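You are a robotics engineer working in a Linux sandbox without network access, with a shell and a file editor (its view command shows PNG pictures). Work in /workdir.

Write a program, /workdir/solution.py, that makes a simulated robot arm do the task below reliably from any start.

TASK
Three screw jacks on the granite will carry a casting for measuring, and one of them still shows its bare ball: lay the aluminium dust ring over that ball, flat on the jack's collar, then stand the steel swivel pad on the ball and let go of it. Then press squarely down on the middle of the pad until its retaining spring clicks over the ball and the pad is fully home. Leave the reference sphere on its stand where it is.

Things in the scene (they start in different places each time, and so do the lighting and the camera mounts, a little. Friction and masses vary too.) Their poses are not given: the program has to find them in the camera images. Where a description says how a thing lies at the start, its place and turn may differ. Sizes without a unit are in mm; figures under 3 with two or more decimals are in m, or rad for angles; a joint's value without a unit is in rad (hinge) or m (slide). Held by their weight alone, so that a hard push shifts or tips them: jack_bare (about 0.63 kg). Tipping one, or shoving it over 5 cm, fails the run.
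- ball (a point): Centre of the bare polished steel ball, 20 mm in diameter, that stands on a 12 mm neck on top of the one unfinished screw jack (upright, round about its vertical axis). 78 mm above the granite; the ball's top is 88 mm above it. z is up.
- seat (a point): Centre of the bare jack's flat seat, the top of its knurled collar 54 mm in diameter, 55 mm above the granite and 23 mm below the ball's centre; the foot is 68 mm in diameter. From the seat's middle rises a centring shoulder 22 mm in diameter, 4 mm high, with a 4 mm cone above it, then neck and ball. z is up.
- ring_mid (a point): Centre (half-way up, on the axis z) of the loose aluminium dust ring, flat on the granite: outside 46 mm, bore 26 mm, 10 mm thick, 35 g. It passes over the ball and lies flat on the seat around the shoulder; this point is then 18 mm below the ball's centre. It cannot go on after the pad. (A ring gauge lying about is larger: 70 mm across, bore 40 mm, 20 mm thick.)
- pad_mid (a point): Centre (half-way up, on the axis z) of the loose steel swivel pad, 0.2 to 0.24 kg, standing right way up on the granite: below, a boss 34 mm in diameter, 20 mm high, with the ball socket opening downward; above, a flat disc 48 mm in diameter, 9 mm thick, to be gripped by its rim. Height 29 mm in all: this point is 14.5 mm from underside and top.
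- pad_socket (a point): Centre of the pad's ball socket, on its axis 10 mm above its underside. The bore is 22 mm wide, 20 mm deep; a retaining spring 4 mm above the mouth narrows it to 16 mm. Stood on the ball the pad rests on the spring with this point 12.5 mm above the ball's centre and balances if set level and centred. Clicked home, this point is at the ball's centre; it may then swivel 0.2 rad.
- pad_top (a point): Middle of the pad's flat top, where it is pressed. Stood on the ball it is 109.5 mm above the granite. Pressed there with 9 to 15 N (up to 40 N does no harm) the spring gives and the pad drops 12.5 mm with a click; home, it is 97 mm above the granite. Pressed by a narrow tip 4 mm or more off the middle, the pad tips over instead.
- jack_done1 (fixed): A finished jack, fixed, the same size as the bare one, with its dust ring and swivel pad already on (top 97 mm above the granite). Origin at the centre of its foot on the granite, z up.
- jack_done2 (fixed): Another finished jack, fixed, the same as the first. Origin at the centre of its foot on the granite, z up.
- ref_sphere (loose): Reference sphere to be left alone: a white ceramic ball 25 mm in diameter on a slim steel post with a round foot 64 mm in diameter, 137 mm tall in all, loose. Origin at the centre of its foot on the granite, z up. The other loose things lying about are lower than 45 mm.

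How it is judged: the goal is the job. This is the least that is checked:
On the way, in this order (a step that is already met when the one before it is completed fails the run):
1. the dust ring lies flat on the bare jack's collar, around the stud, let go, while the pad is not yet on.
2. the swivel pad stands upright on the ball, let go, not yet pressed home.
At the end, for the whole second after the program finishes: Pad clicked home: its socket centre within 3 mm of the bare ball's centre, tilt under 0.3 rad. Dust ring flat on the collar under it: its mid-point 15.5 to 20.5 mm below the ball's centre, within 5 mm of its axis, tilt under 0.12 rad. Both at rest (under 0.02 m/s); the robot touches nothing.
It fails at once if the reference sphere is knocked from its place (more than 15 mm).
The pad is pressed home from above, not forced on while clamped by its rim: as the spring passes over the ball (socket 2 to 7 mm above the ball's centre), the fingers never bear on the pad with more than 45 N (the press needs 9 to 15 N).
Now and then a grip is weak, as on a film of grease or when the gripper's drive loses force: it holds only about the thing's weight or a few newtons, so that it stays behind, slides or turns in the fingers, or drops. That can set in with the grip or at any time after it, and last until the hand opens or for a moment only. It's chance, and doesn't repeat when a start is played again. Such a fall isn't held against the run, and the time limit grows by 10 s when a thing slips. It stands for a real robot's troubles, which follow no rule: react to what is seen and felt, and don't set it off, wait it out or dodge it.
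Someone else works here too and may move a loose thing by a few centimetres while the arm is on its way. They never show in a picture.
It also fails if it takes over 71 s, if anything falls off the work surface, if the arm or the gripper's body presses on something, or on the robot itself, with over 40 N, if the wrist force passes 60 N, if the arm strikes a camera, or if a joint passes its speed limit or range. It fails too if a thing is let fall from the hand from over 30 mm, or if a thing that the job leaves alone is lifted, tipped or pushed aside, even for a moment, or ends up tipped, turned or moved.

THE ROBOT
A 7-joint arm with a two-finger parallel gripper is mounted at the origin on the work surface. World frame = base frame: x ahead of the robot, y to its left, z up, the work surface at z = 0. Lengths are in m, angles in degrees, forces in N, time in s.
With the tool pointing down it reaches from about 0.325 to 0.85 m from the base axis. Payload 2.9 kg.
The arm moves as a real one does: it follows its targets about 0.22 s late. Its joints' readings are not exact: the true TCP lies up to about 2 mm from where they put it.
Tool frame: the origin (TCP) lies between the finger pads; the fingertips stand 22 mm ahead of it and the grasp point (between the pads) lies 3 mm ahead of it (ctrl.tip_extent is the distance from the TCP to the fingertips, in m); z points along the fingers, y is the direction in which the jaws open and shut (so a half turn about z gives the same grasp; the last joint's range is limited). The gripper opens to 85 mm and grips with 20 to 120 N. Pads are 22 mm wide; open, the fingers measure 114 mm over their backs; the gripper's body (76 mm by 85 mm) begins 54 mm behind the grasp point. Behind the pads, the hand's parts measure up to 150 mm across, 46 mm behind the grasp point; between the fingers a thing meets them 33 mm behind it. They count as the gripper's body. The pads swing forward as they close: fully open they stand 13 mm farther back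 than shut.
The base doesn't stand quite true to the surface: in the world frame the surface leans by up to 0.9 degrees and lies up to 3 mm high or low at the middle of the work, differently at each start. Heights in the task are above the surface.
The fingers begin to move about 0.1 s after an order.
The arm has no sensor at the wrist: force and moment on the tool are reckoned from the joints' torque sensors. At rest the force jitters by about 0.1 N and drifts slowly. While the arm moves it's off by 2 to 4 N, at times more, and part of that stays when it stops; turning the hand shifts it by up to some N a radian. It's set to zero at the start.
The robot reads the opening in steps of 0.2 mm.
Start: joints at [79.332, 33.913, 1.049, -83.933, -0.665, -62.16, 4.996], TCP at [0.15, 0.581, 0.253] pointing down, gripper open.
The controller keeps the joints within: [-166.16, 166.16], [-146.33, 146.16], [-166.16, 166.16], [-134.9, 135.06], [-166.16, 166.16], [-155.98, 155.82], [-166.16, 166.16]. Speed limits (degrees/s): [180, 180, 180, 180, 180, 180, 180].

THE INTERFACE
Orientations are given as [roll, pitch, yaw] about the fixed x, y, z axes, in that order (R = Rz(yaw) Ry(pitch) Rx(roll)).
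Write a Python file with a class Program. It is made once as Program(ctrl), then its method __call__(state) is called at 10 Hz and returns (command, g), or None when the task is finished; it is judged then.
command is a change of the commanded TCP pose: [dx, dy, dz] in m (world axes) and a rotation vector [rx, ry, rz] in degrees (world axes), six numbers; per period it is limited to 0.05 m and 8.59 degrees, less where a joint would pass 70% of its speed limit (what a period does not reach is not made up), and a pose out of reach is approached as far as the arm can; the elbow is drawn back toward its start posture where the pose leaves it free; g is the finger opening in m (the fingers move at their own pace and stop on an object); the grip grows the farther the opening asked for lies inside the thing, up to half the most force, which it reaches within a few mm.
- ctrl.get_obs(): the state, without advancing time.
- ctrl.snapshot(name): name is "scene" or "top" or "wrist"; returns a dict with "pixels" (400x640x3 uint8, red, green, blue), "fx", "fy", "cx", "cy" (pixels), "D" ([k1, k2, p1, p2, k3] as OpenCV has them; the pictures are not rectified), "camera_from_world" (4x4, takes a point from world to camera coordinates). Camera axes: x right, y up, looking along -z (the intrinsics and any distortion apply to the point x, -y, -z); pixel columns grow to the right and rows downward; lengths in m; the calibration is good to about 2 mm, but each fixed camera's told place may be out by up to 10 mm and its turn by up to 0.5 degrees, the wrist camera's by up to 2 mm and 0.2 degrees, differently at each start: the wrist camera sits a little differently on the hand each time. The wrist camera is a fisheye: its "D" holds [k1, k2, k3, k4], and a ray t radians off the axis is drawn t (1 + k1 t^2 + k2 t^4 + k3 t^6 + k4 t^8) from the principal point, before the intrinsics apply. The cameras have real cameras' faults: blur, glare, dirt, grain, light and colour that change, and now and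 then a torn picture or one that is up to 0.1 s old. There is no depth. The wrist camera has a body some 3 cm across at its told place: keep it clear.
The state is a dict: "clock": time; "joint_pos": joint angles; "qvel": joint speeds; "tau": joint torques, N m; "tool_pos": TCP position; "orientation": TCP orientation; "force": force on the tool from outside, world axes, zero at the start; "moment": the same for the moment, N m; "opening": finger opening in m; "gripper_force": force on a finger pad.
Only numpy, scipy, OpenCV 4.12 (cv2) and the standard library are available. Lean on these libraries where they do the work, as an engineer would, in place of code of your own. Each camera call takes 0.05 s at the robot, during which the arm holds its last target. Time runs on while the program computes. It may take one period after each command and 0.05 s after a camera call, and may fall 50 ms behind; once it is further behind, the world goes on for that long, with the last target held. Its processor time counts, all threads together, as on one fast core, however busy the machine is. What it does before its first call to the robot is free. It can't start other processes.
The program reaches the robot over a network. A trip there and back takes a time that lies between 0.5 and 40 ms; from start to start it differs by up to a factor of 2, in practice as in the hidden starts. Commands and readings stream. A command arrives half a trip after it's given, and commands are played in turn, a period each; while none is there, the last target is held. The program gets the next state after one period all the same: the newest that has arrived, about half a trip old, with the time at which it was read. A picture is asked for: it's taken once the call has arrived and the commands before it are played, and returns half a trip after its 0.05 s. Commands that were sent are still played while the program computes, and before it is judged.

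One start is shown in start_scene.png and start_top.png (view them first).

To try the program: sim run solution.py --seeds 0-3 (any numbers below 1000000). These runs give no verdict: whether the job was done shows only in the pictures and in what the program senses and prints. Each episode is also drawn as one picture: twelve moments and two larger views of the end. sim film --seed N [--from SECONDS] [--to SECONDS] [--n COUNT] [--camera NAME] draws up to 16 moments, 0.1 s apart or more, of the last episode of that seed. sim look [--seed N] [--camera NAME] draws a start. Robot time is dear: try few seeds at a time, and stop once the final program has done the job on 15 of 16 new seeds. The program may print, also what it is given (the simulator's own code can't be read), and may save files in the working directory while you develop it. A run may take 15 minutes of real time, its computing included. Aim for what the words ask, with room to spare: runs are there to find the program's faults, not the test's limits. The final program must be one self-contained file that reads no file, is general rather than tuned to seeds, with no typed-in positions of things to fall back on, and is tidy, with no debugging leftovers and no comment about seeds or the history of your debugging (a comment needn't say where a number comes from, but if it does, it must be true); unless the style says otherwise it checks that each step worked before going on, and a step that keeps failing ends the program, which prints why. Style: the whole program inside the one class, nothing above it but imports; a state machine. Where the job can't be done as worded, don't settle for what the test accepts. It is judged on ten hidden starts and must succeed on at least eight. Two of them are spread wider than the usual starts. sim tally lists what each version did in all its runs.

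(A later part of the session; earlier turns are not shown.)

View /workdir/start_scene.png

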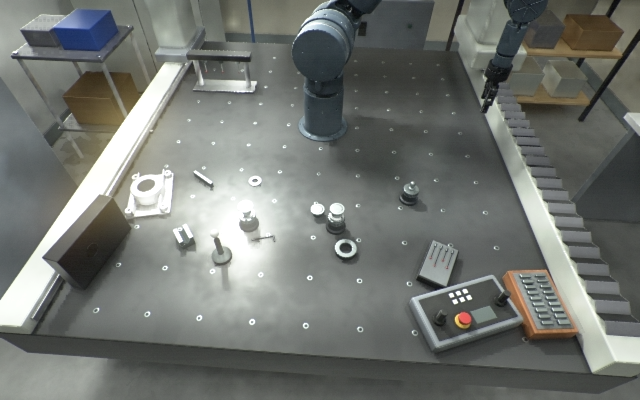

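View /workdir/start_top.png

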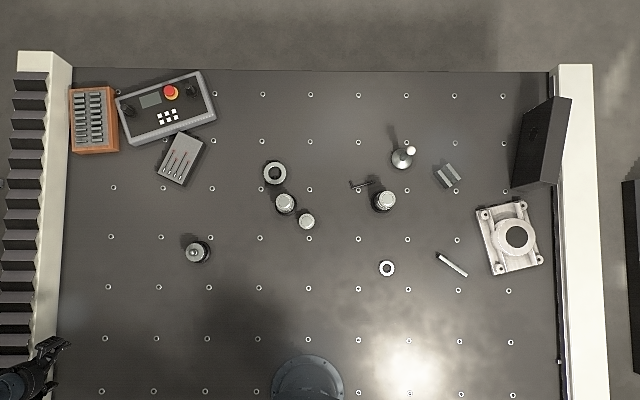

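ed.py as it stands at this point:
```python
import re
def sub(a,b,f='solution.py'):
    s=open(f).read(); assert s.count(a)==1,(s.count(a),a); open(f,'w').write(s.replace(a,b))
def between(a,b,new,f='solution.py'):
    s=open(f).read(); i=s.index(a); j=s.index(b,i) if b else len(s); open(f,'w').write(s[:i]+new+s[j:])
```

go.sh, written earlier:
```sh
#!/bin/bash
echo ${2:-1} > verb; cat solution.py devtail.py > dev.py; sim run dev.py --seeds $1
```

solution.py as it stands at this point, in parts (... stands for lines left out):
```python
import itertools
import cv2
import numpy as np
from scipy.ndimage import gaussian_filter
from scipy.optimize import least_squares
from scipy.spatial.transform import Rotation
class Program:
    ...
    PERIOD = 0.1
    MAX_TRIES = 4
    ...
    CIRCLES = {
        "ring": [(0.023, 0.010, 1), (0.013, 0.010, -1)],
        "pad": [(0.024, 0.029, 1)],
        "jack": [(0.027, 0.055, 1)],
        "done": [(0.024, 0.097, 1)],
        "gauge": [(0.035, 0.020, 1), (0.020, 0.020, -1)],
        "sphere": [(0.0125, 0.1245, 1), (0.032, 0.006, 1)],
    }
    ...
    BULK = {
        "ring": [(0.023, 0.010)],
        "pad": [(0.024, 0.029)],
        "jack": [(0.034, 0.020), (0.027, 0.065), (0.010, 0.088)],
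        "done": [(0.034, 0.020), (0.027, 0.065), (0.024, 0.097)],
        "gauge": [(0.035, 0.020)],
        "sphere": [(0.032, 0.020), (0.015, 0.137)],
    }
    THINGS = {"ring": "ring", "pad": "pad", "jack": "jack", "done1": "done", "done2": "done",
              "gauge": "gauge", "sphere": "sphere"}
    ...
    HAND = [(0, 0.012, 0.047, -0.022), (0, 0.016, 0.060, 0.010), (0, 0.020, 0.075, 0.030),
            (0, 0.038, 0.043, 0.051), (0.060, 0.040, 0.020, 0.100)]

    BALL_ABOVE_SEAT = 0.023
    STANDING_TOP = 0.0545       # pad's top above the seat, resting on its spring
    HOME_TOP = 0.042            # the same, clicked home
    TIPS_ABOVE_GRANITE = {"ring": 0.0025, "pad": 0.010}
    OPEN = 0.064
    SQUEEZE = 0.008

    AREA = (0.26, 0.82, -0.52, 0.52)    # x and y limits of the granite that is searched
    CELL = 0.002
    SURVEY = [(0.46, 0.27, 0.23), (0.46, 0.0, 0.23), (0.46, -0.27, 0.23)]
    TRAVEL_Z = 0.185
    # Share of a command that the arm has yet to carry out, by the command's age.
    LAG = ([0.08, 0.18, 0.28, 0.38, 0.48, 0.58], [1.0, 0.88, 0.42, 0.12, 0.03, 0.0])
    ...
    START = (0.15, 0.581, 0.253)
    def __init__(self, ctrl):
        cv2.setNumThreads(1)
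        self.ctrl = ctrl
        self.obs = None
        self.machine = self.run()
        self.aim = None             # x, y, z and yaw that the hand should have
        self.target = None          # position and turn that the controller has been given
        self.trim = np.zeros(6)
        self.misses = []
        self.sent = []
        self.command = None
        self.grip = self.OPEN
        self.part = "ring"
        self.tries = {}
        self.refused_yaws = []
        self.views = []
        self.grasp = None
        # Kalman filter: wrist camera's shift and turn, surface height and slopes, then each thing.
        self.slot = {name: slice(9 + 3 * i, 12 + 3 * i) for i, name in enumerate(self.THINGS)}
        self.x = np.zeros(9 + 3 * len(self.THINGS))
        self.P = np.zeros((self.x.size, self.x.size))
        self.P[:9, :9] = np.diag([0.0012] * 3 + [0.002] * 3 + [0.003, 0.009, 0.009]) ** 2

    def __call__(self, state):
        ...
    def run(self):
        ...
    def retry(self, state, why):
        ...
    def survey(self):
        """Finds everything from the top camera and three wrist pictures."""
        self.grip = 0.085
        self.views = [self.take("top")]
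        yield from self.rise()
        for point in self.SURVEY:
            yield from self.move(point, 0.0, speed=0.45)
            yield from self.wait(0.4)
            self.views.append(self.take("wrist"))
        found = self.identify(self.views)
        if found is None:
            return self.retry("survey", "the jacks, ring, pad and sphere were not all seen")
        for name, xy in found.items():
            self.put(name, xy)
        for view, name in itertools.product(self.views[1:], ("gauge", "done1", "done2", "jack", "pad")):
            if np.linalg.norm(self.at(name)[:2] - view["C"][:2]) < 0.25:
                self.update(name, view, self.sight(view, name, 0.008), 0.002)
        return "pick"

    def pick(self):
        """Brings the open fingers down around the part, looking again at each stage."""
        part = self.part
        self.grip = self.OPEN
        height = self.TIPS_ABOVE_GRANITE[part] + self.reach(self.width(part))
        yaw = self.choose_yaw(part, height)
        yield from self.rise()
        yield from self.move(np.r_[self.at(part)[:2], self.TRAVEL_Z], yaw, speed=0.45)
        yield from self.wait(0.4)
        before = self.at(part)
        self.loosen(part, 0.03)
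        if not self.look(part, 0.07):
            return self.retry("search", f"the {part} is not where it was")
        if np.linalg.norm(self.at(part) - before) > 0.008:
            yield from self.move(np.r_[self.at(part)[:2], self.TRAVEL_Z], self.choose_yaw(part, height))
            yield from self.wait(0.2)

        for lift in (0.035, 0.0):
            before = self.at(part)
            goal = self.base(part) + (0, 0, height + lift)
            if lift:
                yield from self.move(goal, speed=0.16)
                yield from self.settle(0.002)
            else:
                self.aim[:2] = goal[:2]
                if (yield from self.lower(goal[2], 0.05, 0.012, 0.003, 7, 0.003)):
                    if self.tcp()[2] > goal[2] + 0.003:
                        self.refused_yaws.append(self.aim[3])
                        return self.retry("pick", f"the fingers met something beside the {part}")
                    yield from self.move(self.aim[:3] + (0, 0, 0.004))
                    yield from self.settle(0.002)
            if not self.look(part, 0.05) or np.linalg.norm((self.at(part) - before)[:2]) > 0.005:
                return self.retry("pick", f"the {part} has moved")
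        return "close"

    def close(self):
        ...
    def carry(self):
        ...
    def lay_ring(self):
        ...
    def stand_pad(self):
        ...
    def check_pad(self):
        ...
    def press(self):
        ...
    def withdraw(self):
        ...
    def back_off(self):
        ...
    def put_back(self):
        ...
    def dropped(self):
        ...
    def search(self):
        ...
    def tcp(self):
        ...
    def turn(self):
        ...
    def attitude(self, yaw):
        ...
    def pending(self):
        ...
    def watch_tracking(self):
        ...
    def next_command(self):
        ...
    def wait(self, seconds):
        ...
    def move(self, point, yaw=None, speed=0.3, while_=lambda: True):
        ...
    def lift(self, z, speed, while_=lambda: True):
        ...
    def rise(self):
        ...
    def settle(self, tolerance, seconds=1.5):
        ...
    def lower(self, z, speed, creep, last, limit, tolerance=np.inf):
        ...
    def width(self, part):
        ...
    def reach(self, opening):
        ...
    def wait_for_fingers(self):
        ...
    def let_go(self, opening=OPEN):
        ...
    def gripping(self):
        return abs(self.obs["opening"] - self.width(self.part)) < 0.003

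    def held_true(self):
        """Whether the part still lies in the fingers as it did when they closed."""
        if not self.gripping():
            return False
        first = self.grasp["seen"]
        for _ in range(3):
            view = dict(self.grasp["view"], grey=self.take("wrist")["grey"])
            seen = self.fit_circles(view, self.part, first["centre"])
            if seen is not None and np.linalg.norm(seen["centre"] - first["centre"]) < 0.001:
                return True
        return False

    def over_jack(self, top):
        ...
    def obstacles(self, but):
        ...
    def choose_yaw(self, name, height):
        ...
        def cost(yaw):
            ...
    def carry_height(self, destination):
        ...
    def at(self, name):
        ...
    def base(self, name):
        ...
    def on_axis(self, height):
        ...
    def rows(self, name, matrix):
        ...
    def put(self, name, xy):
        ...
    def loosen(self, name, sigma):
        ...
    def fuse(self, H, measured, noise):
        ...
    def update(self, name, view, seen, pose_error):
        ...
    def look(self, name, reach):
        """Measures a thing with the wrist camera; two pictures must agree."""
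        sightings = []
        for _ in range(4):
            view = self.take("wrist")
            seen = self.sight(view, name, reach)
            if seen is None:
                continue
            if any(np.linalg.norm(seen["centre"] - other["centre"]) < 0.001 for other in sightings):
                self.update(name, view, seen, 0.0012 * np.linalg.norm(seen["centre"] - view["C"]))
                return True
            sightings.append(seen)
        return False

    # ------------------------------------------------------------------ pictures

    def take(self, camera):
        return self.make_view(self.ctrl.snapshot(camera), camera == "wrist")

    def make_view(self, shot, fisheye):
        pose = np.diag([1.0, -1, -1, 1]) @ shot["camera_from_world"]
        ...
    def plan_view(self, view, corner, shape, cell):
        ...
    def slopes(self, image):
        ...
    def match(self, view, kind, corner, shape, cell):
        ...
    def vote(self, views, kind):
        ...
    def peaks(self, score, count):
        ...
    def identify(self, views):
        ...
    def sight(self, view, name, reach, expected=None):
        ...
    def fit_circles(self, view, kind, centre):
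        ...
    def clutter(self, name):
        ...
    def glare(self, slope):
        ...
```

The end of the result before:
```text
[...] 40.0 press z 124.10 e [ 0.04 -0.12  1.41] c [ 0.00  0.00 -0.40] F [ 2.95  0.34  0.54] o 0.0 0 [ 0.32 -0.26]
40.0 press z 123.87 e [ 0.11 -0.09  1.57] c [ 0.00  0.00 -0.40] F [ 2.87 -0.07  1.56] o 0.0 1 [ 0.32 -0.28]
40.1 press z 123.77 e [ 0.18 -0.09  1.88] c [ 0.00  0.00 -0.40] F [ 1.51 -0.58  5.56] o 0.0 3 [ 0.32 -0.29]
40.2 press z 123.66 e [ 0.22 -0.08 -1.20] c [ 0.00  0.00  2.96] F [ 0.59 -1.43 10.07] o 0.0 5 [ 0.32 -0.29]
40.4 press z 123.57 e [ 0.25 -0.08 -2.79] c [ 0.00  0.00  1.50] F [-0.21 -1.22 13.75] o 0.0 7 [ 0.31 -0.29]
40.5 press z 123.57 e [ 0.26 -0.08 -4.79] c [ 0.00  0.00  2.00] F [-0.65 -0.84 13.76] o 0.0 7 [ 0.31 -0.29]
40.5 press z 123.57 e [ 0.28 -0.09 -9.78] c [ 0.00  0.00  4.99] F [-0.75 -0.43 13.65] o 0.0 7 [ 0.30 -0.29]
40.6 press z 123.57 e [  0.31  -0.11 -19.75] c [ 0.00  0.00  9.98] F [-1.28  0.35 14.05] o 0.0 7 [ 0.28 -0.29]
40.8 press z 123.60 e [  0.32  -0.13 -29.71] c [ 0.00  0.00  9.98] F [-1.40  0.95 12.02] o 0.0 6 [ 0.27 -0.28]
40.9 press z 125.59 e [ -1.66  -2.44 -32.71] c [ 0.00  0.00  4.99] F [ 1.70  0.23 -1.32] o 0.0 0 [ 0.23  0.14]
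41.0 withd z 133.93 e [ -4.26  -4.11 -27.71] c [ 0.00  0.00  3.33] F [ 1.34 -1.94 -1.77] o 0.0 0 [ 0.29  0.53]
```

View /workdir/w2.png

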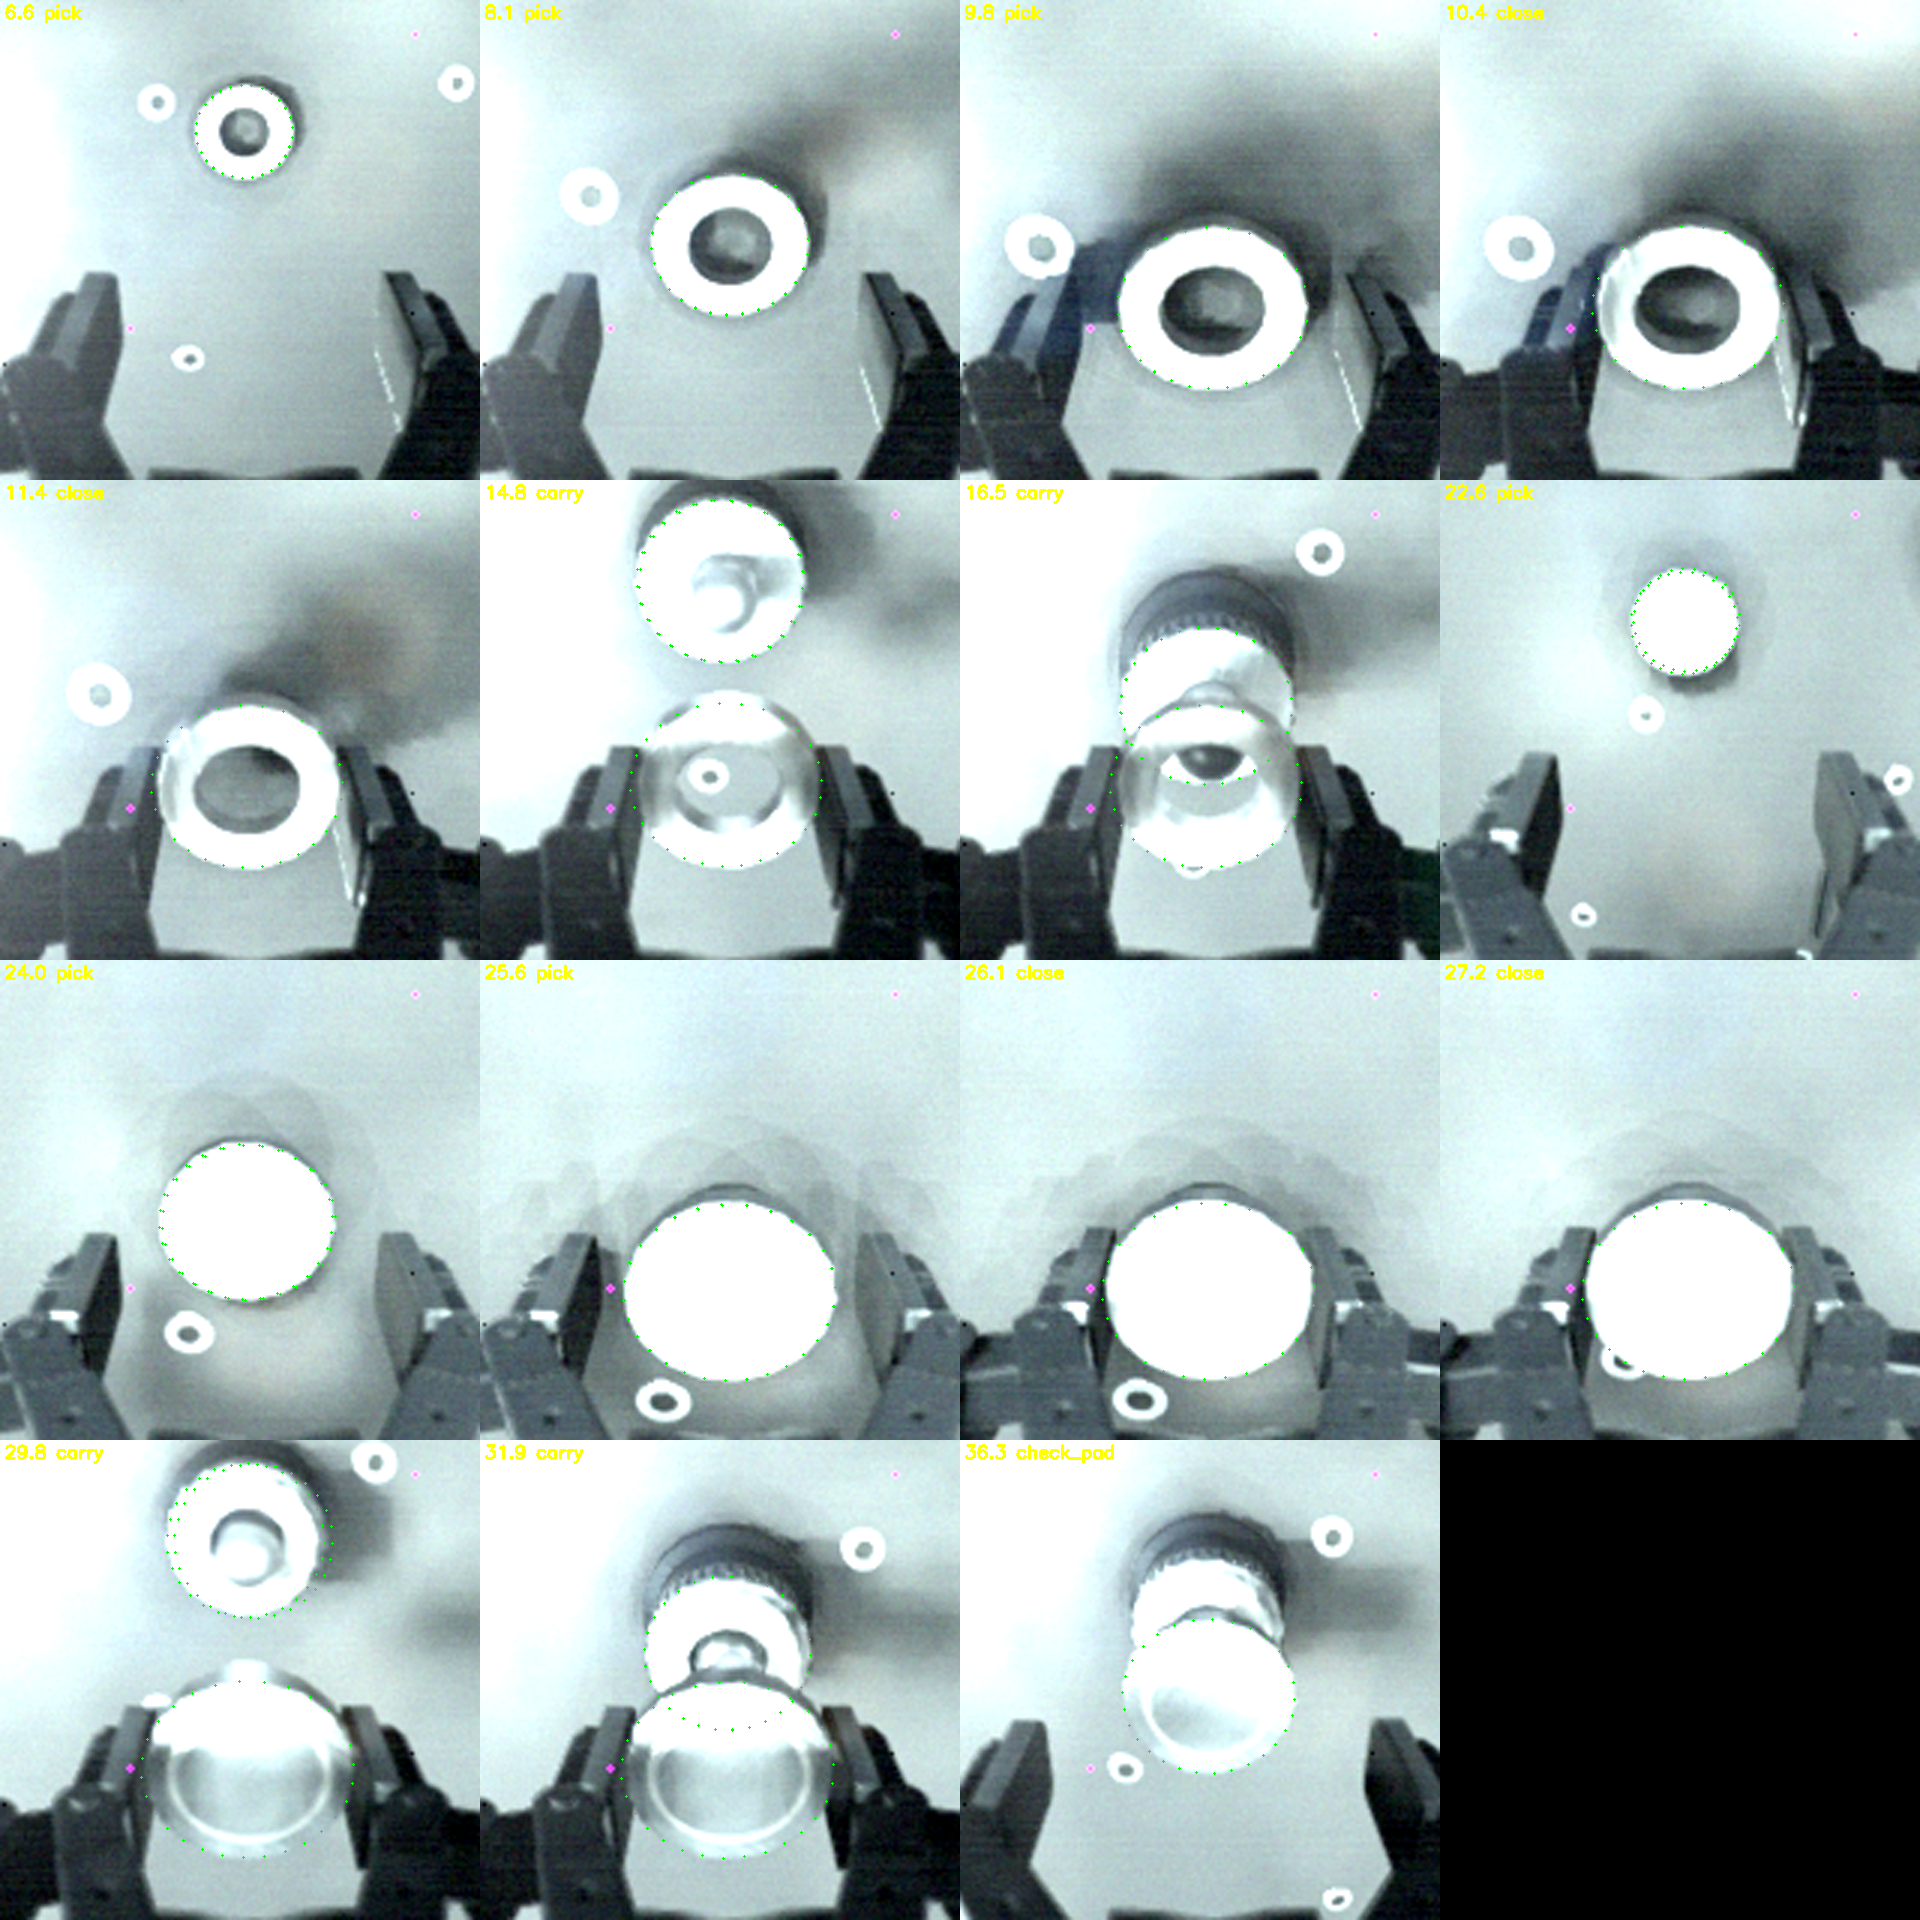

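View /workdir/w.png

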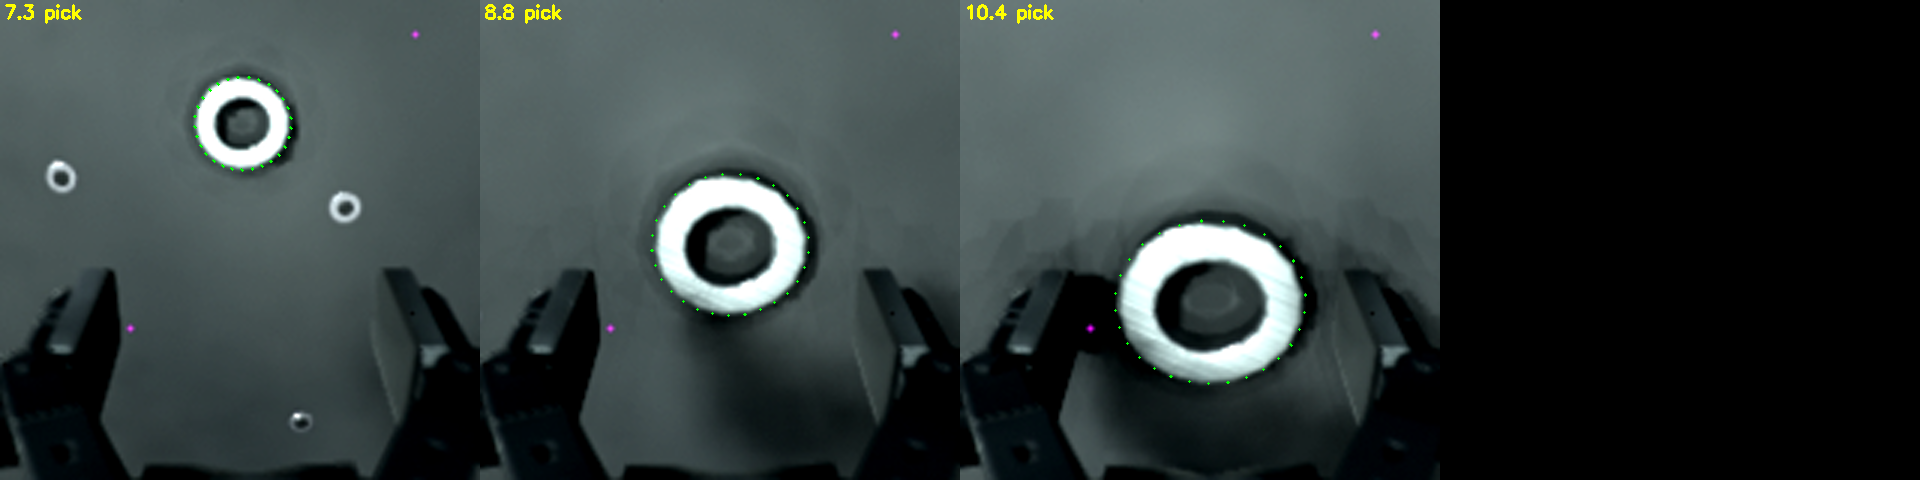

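```bash
cd /workdir; python3 - <<'E'
from ed import *
sub("SQUEEZE = 0.008","SQUEEZE = 0.010")
sub('return abs(self.obs["opening"] - self.width(self.part)) < 0.003','return -0.006 < self.obs["opening"] - self.width(self.part) < 0.003')
sub('first["centre"]) < 0.001:','first["centre"]) < 0.0015:')
sub("np.diag([0.0012] * 3","np.diag([0.0017] * 3")
between("        sightings = []\n","    # ------------------------------------------------------------------ pictures",'''        sightings = []
        for _ in range(4):
            view = self.take("wrist")
            seen = self.sight(view, name, reach)
            if seen is None:
                continue
            for earlier_view, earlier in sightings:
                if np.linalg.norm(seen["centre"] - earlier["centre"]) < 0.001:
                    # A picture may be a little old, which matters if the hand is still moving.
                    drift = np.linalg.norm(view["C"] - earlier_view["C"])
                    distance = np.linalg.norm(seen["centre"] - view["C"])
                    self.update(name, view, seen, np.hypot(0.0012 * distance, drift))
                    return True
            sightings.append((view, seen))
        return False

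''')
sub('''speed=0.45)
        yield from self.wait(0.4)
        before''','''speed=0.45)
        yield from self.settle(0.004, 0.8)
        before''')
sub('''        yield from self.wait(0.4)
        self.loosen("jack"''','''        yield from self.settle(0.003, 0.8)
        self.loosen("jack"''')
E
./go.sh 2-9 > out.txt; grep -v -E "see |held True|mount|==|drawn" out.txt
```

```text
seed 2: ran (46.91 s, 0.69 s of it while the program computed)
  peaks (forces smoothed over 0.04 s; joint_speed as a share of its limit): {'wrist_N': 14.59, 'joint_speed': 0.37}; upsets: ['dust_ring was moved 19 mm at 6.5 s']
  printed:
    tag be1bab
     11.3    lower False tcp-goal [ 0.01 -0.06  0.48] trim [0. 0. 0.] F [-1.76 -1.17  1.91]
     21.0    lower False tcp-goal [ 0.22 -0.01  0.39] trim [0. 0. 0.] F [-1.95 -0.68  1.82]
    21.0 s: the ring did not come down on the seat; trying again.
     29.1    lower False tcp-goal [ 0.22 -0.18  0.42] trim [0. 0. 0.] F [-1.08 -2.46  2.85]
    29.1 s: the ring did not come down on the seat; trying again.
     37.0    lower False tcp-goal [0.33 0.1  0.49] trim [0. 0. 0.] F [-1.9  -1.17  2.57]
    37.0 s: the ring did not come down on the seat; trying again.
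     44.9    lower False tcp-goal [0.3  0.14 0.48] trim [0. 0. 0.] F [-3.36 -0.13  2.92]
    Stopped: the ring did not come down on the seat, and trying again has not helped.
    survey@0 pick@5 close@11 carry@13 lay_ring@17 back_off@21 carry@22 lay_ring@25 back_off@29 carry@30 lay_ring@34 back_off@37 carry@38 lay_ring@41 withdraw@45
seed 3: ran (42.01 s, 0.57 s of it while the program computed)
  peaks (forces smoothed over 0.04 s; joint_speed as a share of its limit): {'wrist_N': 19.9, 'joint_speed': 0.42}; upsets: ['dust_ring was moved 25 mm at 2.4 s']
  printed:
    tag 78c105
     10.5    lower False tcp-goal [-0.68 -0.16  0.3 ] trim [0. 0. 0.] F [-1.89 -2.35 -1.58]
     18.6    lower True tcp-goal [ 0.15 -0.07  5.23] trim [0. 0. 0.] F [-0.4  -3.77  7.35]
     24.7    lower False tcp-goal [-0.02 -0.03  0.46] trim [0. 0. 0.] F [-0.06 -1.38 -0.84]
     33.3    lower True tcp-goal [ 0.36 -0.06  2.81] trim [0. 0. 0.] F [ 0.58 -0.72  1.49]
     37.9    lower False tcp-goal [-0.13 -0.26  0.21] trim [0. 0. 0.] F [-0.95 -1.22 -1.12]
     39.3    lower True tcp-goal [ 0.39 -0.09  3.4 ] trim [0. 0. 0.] F [-2.4   0.98  9.43]
    The ring is on and the pad is home.
    survey@0 pick@5 close@10 carry@12 lay_ring@16 pick@19 close@25 carry@26 stand_pad@30 check_pad@34 press@35 withdraw@40
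seed 4: ran (43.49 s, 0.66 s of it while the program computed)
  peaks (forces smoothed over 0.04 s; joint_speed as a share of its limit): {'wrist_N': 42.58, 'joint_speed': 0.27}
  printed:
    tag cbdfe0
     10.3    lower False tcp-goal [-1.31  0.06  0.06] trim [0. 0. 0.] F [0.29 3.63 1.59]
     19.4    lower True tcp-goal [ 0.1  -0.16  4.19] trim [0. 0. 0.] F [ 1.26  8.06 12.29]
     25.7    lower False tcp-goal [-0.01 -0.06  0.45] trim [0. 0. 0.] F [2.59 4.1  0.58]
     35.8    lower True tcp-goal [ 0.48 -0.16  1.81] trim [0. 0. 0.] F [2.26 7.02 3.79]
     40.3    lower False tcp-goal [-0.01 -0.    0.41] trim [0. 0. 0.] F [3.69 4.79 0.93]
     40.8    lower True tcp-goal [0.43 0.07 6.51] trim [0. 0. 0.] F [3.44 6.32 9.29]
    The ring is on and the pad is home.
    survey@0 pick@5 close@10 carry@12 lay_ring@16 pick@20 close@26 carry@27 stand_pad@32 check_pad@36 press@37 withdraw@41
seed 5: ran (43.17 s, 0.66 s of it while the program computed)
  peaks (forces smoothed over 0.04 s; joint_speed as a share of its limit): {'wrist_N': 25.3, 'joint_speed': 0.39}
  printed:
    tag f9c877
     10.6    lower False tcp-goal [-0.   -0.04  0.48] trim [0. 0. 0.] F [ 4.07 -2.11  0.31]
     19.8    lower True tcp-goal [-0.26 -0.29  5.47] trim [0. 0. 0.] F [ 2.1  -1.32 13.85]
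     26.8    lower False tcp-goal [ 0.02 -0.09  0.46] trim [0. 0. 0.] F [ 2.95 -2.77  1.5 ]
     35.1    lower True tcp-goal [ 0.27 -0.51  4.49] trim [0. 0. 0.] F [ 4.78 -2.99  4.5 ]
     39.6    lower False tcp-goal [ 0.16 -0.41  0.44] trim [0. 0. 0.] F [ 3.26 -1.87  1.02]
     40.5    lower True tcp-goal [0.34 0.24 5.16] trim [0. 0. 0.] F [ 1.12 -2.64 10.25]
    The ring is on and the pad is home.
    survey@0 pick@5 close@11 carry@12 lay_ring@17 pick@20 close@27 carry@28 stand_pad@33 check_pad@36 press@37 withdraw@41
seed 6: ran (45.94 s, 0.62 s of it while the program computed)
  peaks (forces smoothed over 0.04 s; joint_speed as a share of its limit): {'wrist_N': 19.32, 'joint_speed': 0.54}
  printed:
    tag e98772
     10.8    lower False tcp-goal [-0.01 -0.1   0.44] trim [0. 0. 0.] F [-1.32 -3.73  2.03]
     19.7    lower True tcp-goal [0.03 0.12 2.7 ] trim [0. 0. 0.] F [-1.   -3.98 10.59]
     26.4    lower False tcp-goal [ 0.01 -0.04  0.47] trim [0. 0. 0.] F [-0.6  -0.6   0.97]
     37.5    lower True tcp-goal [ 0.37 -0.11  0.56] trim [0. 0. 0.] F [-0.22 -1.55  2.82]
     41.9    lower False tcp-goal [-0.93  1.   -0.24] trim [0. 0. 0.] F [-2.03  0.47 -0.09]
     43.2    lower True tcp-goal [ 0.43 -0.59  3.66] trim [0. 0. 0.] F [-2.09 -1.57  9.63]
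    The ring is on and the pad is home.
    survey@0 pick@5 close@11 carry@12 lay_ring@17 pick@20 close@26 carry@28 stand_pad@34 check_pad@38 press@39 withdraw@44
seed 7: ran (43.41 s, 0.61 s of it while the program computed)
  peaks (forces smoothed over 0.04 s; joint_speed as a share of its limit): {'wrist_N': 17.38, 'joint_speed': 0.27}
  printed:
    tag b87942
     10.4    lower False tcp-goal [-1.9  -0.19  0.19] trim [0. 0. 0.] F [-0.67 -2.47  0.01]
     18.8    lower True tcp-goal [ 0.2  -0.11  5.62] trim [0. 0. 0.] F [-3.94 -2.57 11.34]
     25.4    lower False tcp-goal [ 0.02 -0.05  0.49] trim [0. 0. 0.] F [ 0.18 -2.21  3.33]
     35.2    lower True tcp-goal [0.08 0.26 1.53] trim [0. 0. 0.] F [-1.67 -2.61  4.27]
     39.7    lower False tcp-goal [-0.07 -0.33  0.14] trim [0. 0. 0.] F [-0.81 -1.85  2.24]
     40.7    lower True tcp-goal [ 0.11 -0.12  4.65] trim [0. 0. 0.] F [-1.84 -1.9  10.37]
    The ring is on and the pad is home.
    survey@0 pick@5 close@10 carry@12 lay_ring@16 pick@19 close@25 carry@27 stand_pad@32 check_pad@36 press@37 withdraw@41
seed 8: ran (44.88 s, 0.65 s of it while the program computed)
  peaks (forces smoothed over 0.04 s; joint_speed as a share of its limit): {'wrist_N': 26.47, 'joint_speed': 0.46}; upsets: ['dust_ring was moved 16 mm at 6.6 s']
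  printed:
    tag 426d85
     13.0    lower False tcp-goal [ 0.   -0.07  0.47] trim [0. 0. 0.] F [ 6.94  9.82 -0.64]
     21.3    lower True tcp-goal [0.15 0.24 4.68] trim [0. 0. 0.] F [ 3.86  9.13 12.12]
     27.4    lower False tcp-goal [-0.99 -0.29  0.25] trim [0. 0. 0.] F [5.83 9.51 0.78]
     36.4    lower True tcp-goal [ 0.35 -0.24  0.94] trim [0. 0. 0.] F [1.24 9.91 3.36]
     40.9    lower False tcp-goal [0.15 0.01 0.49] trim [0. 0. 0.] F [2.02 9.46 1.93]
     42.2    lower True tcp-goal [0.05 0.36 3.  ] trim [0. 0. 0.] F [-0.24 10.01  8.72]
    The ring is on and the pad is home.
    survey@0 pick@5 close@13 carry@15 lay_ring@19 pick@22 close@27 carry@29 stand_pad@34 check_pad@37 press@38 withdraw@43
seed 9: ran (55.43 s, 0.66 s of it while the program computed)
  peaks (forces smoothed over 0.04 s; joint_speed as a share of its limit): {'wrist_N': 20.42, 'joint_speed': 0.4}; upsets: ['dust_ring was moved 22 mm at 6.4 s']
  printed:
    tag 3f51cd
     12.5    lower False tcp-goal [0.07 0.59 0.39] trim [0. 0. 0.] F [-2.28 -2.34  0.5 ]
     14.1    held False open 35.9 F 0 (array([0., 0., 0.]), np.float64(0.9))
    14.6 s: the ring was dropped; trying again.
     22.2    lower False tcp-goal [-2.16  0.07  0.44] trim [0. 0. 0.] F [-2.19 -1.23 -0.63]
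     31.8    lower True tcp-goal [ 0.75 -0.02  1.34] trim [0. 0. 0.] F [-3.91 -1.76  8.1 ]
     37.6    lower False tcp-goal [ 0.01 -0.1   0.44] trim [0. 0. 0.] F [ 0.18 -0.68 -1.22]
     47.2    lower True tcp-goal [0.37 0.11 1.12] trim [0. 0. 0.] F [-1.88 -0.78  4.77]
     51.6    lower False tcp-goal [-0.04 -0.23  0.3 ] trim [0. 0. 0.] F [-3.01 -1.92 -0.45]
     52.7    lower True tcp-goal [-0.17  0.09  4.35] trim [0. 0. 0.] F [-6.16 -2.1  10.76]
    The ring is on and the pad is home.
    survey@0 pick@5 close@12 put_back@14 dropped@14 search@15 pick@18 close@22 carry@24 lay_ring@28 pick@32 close@38 carry@39 stand_pad@43 check_pad@48 press@49 withdraw@53
8 run
```

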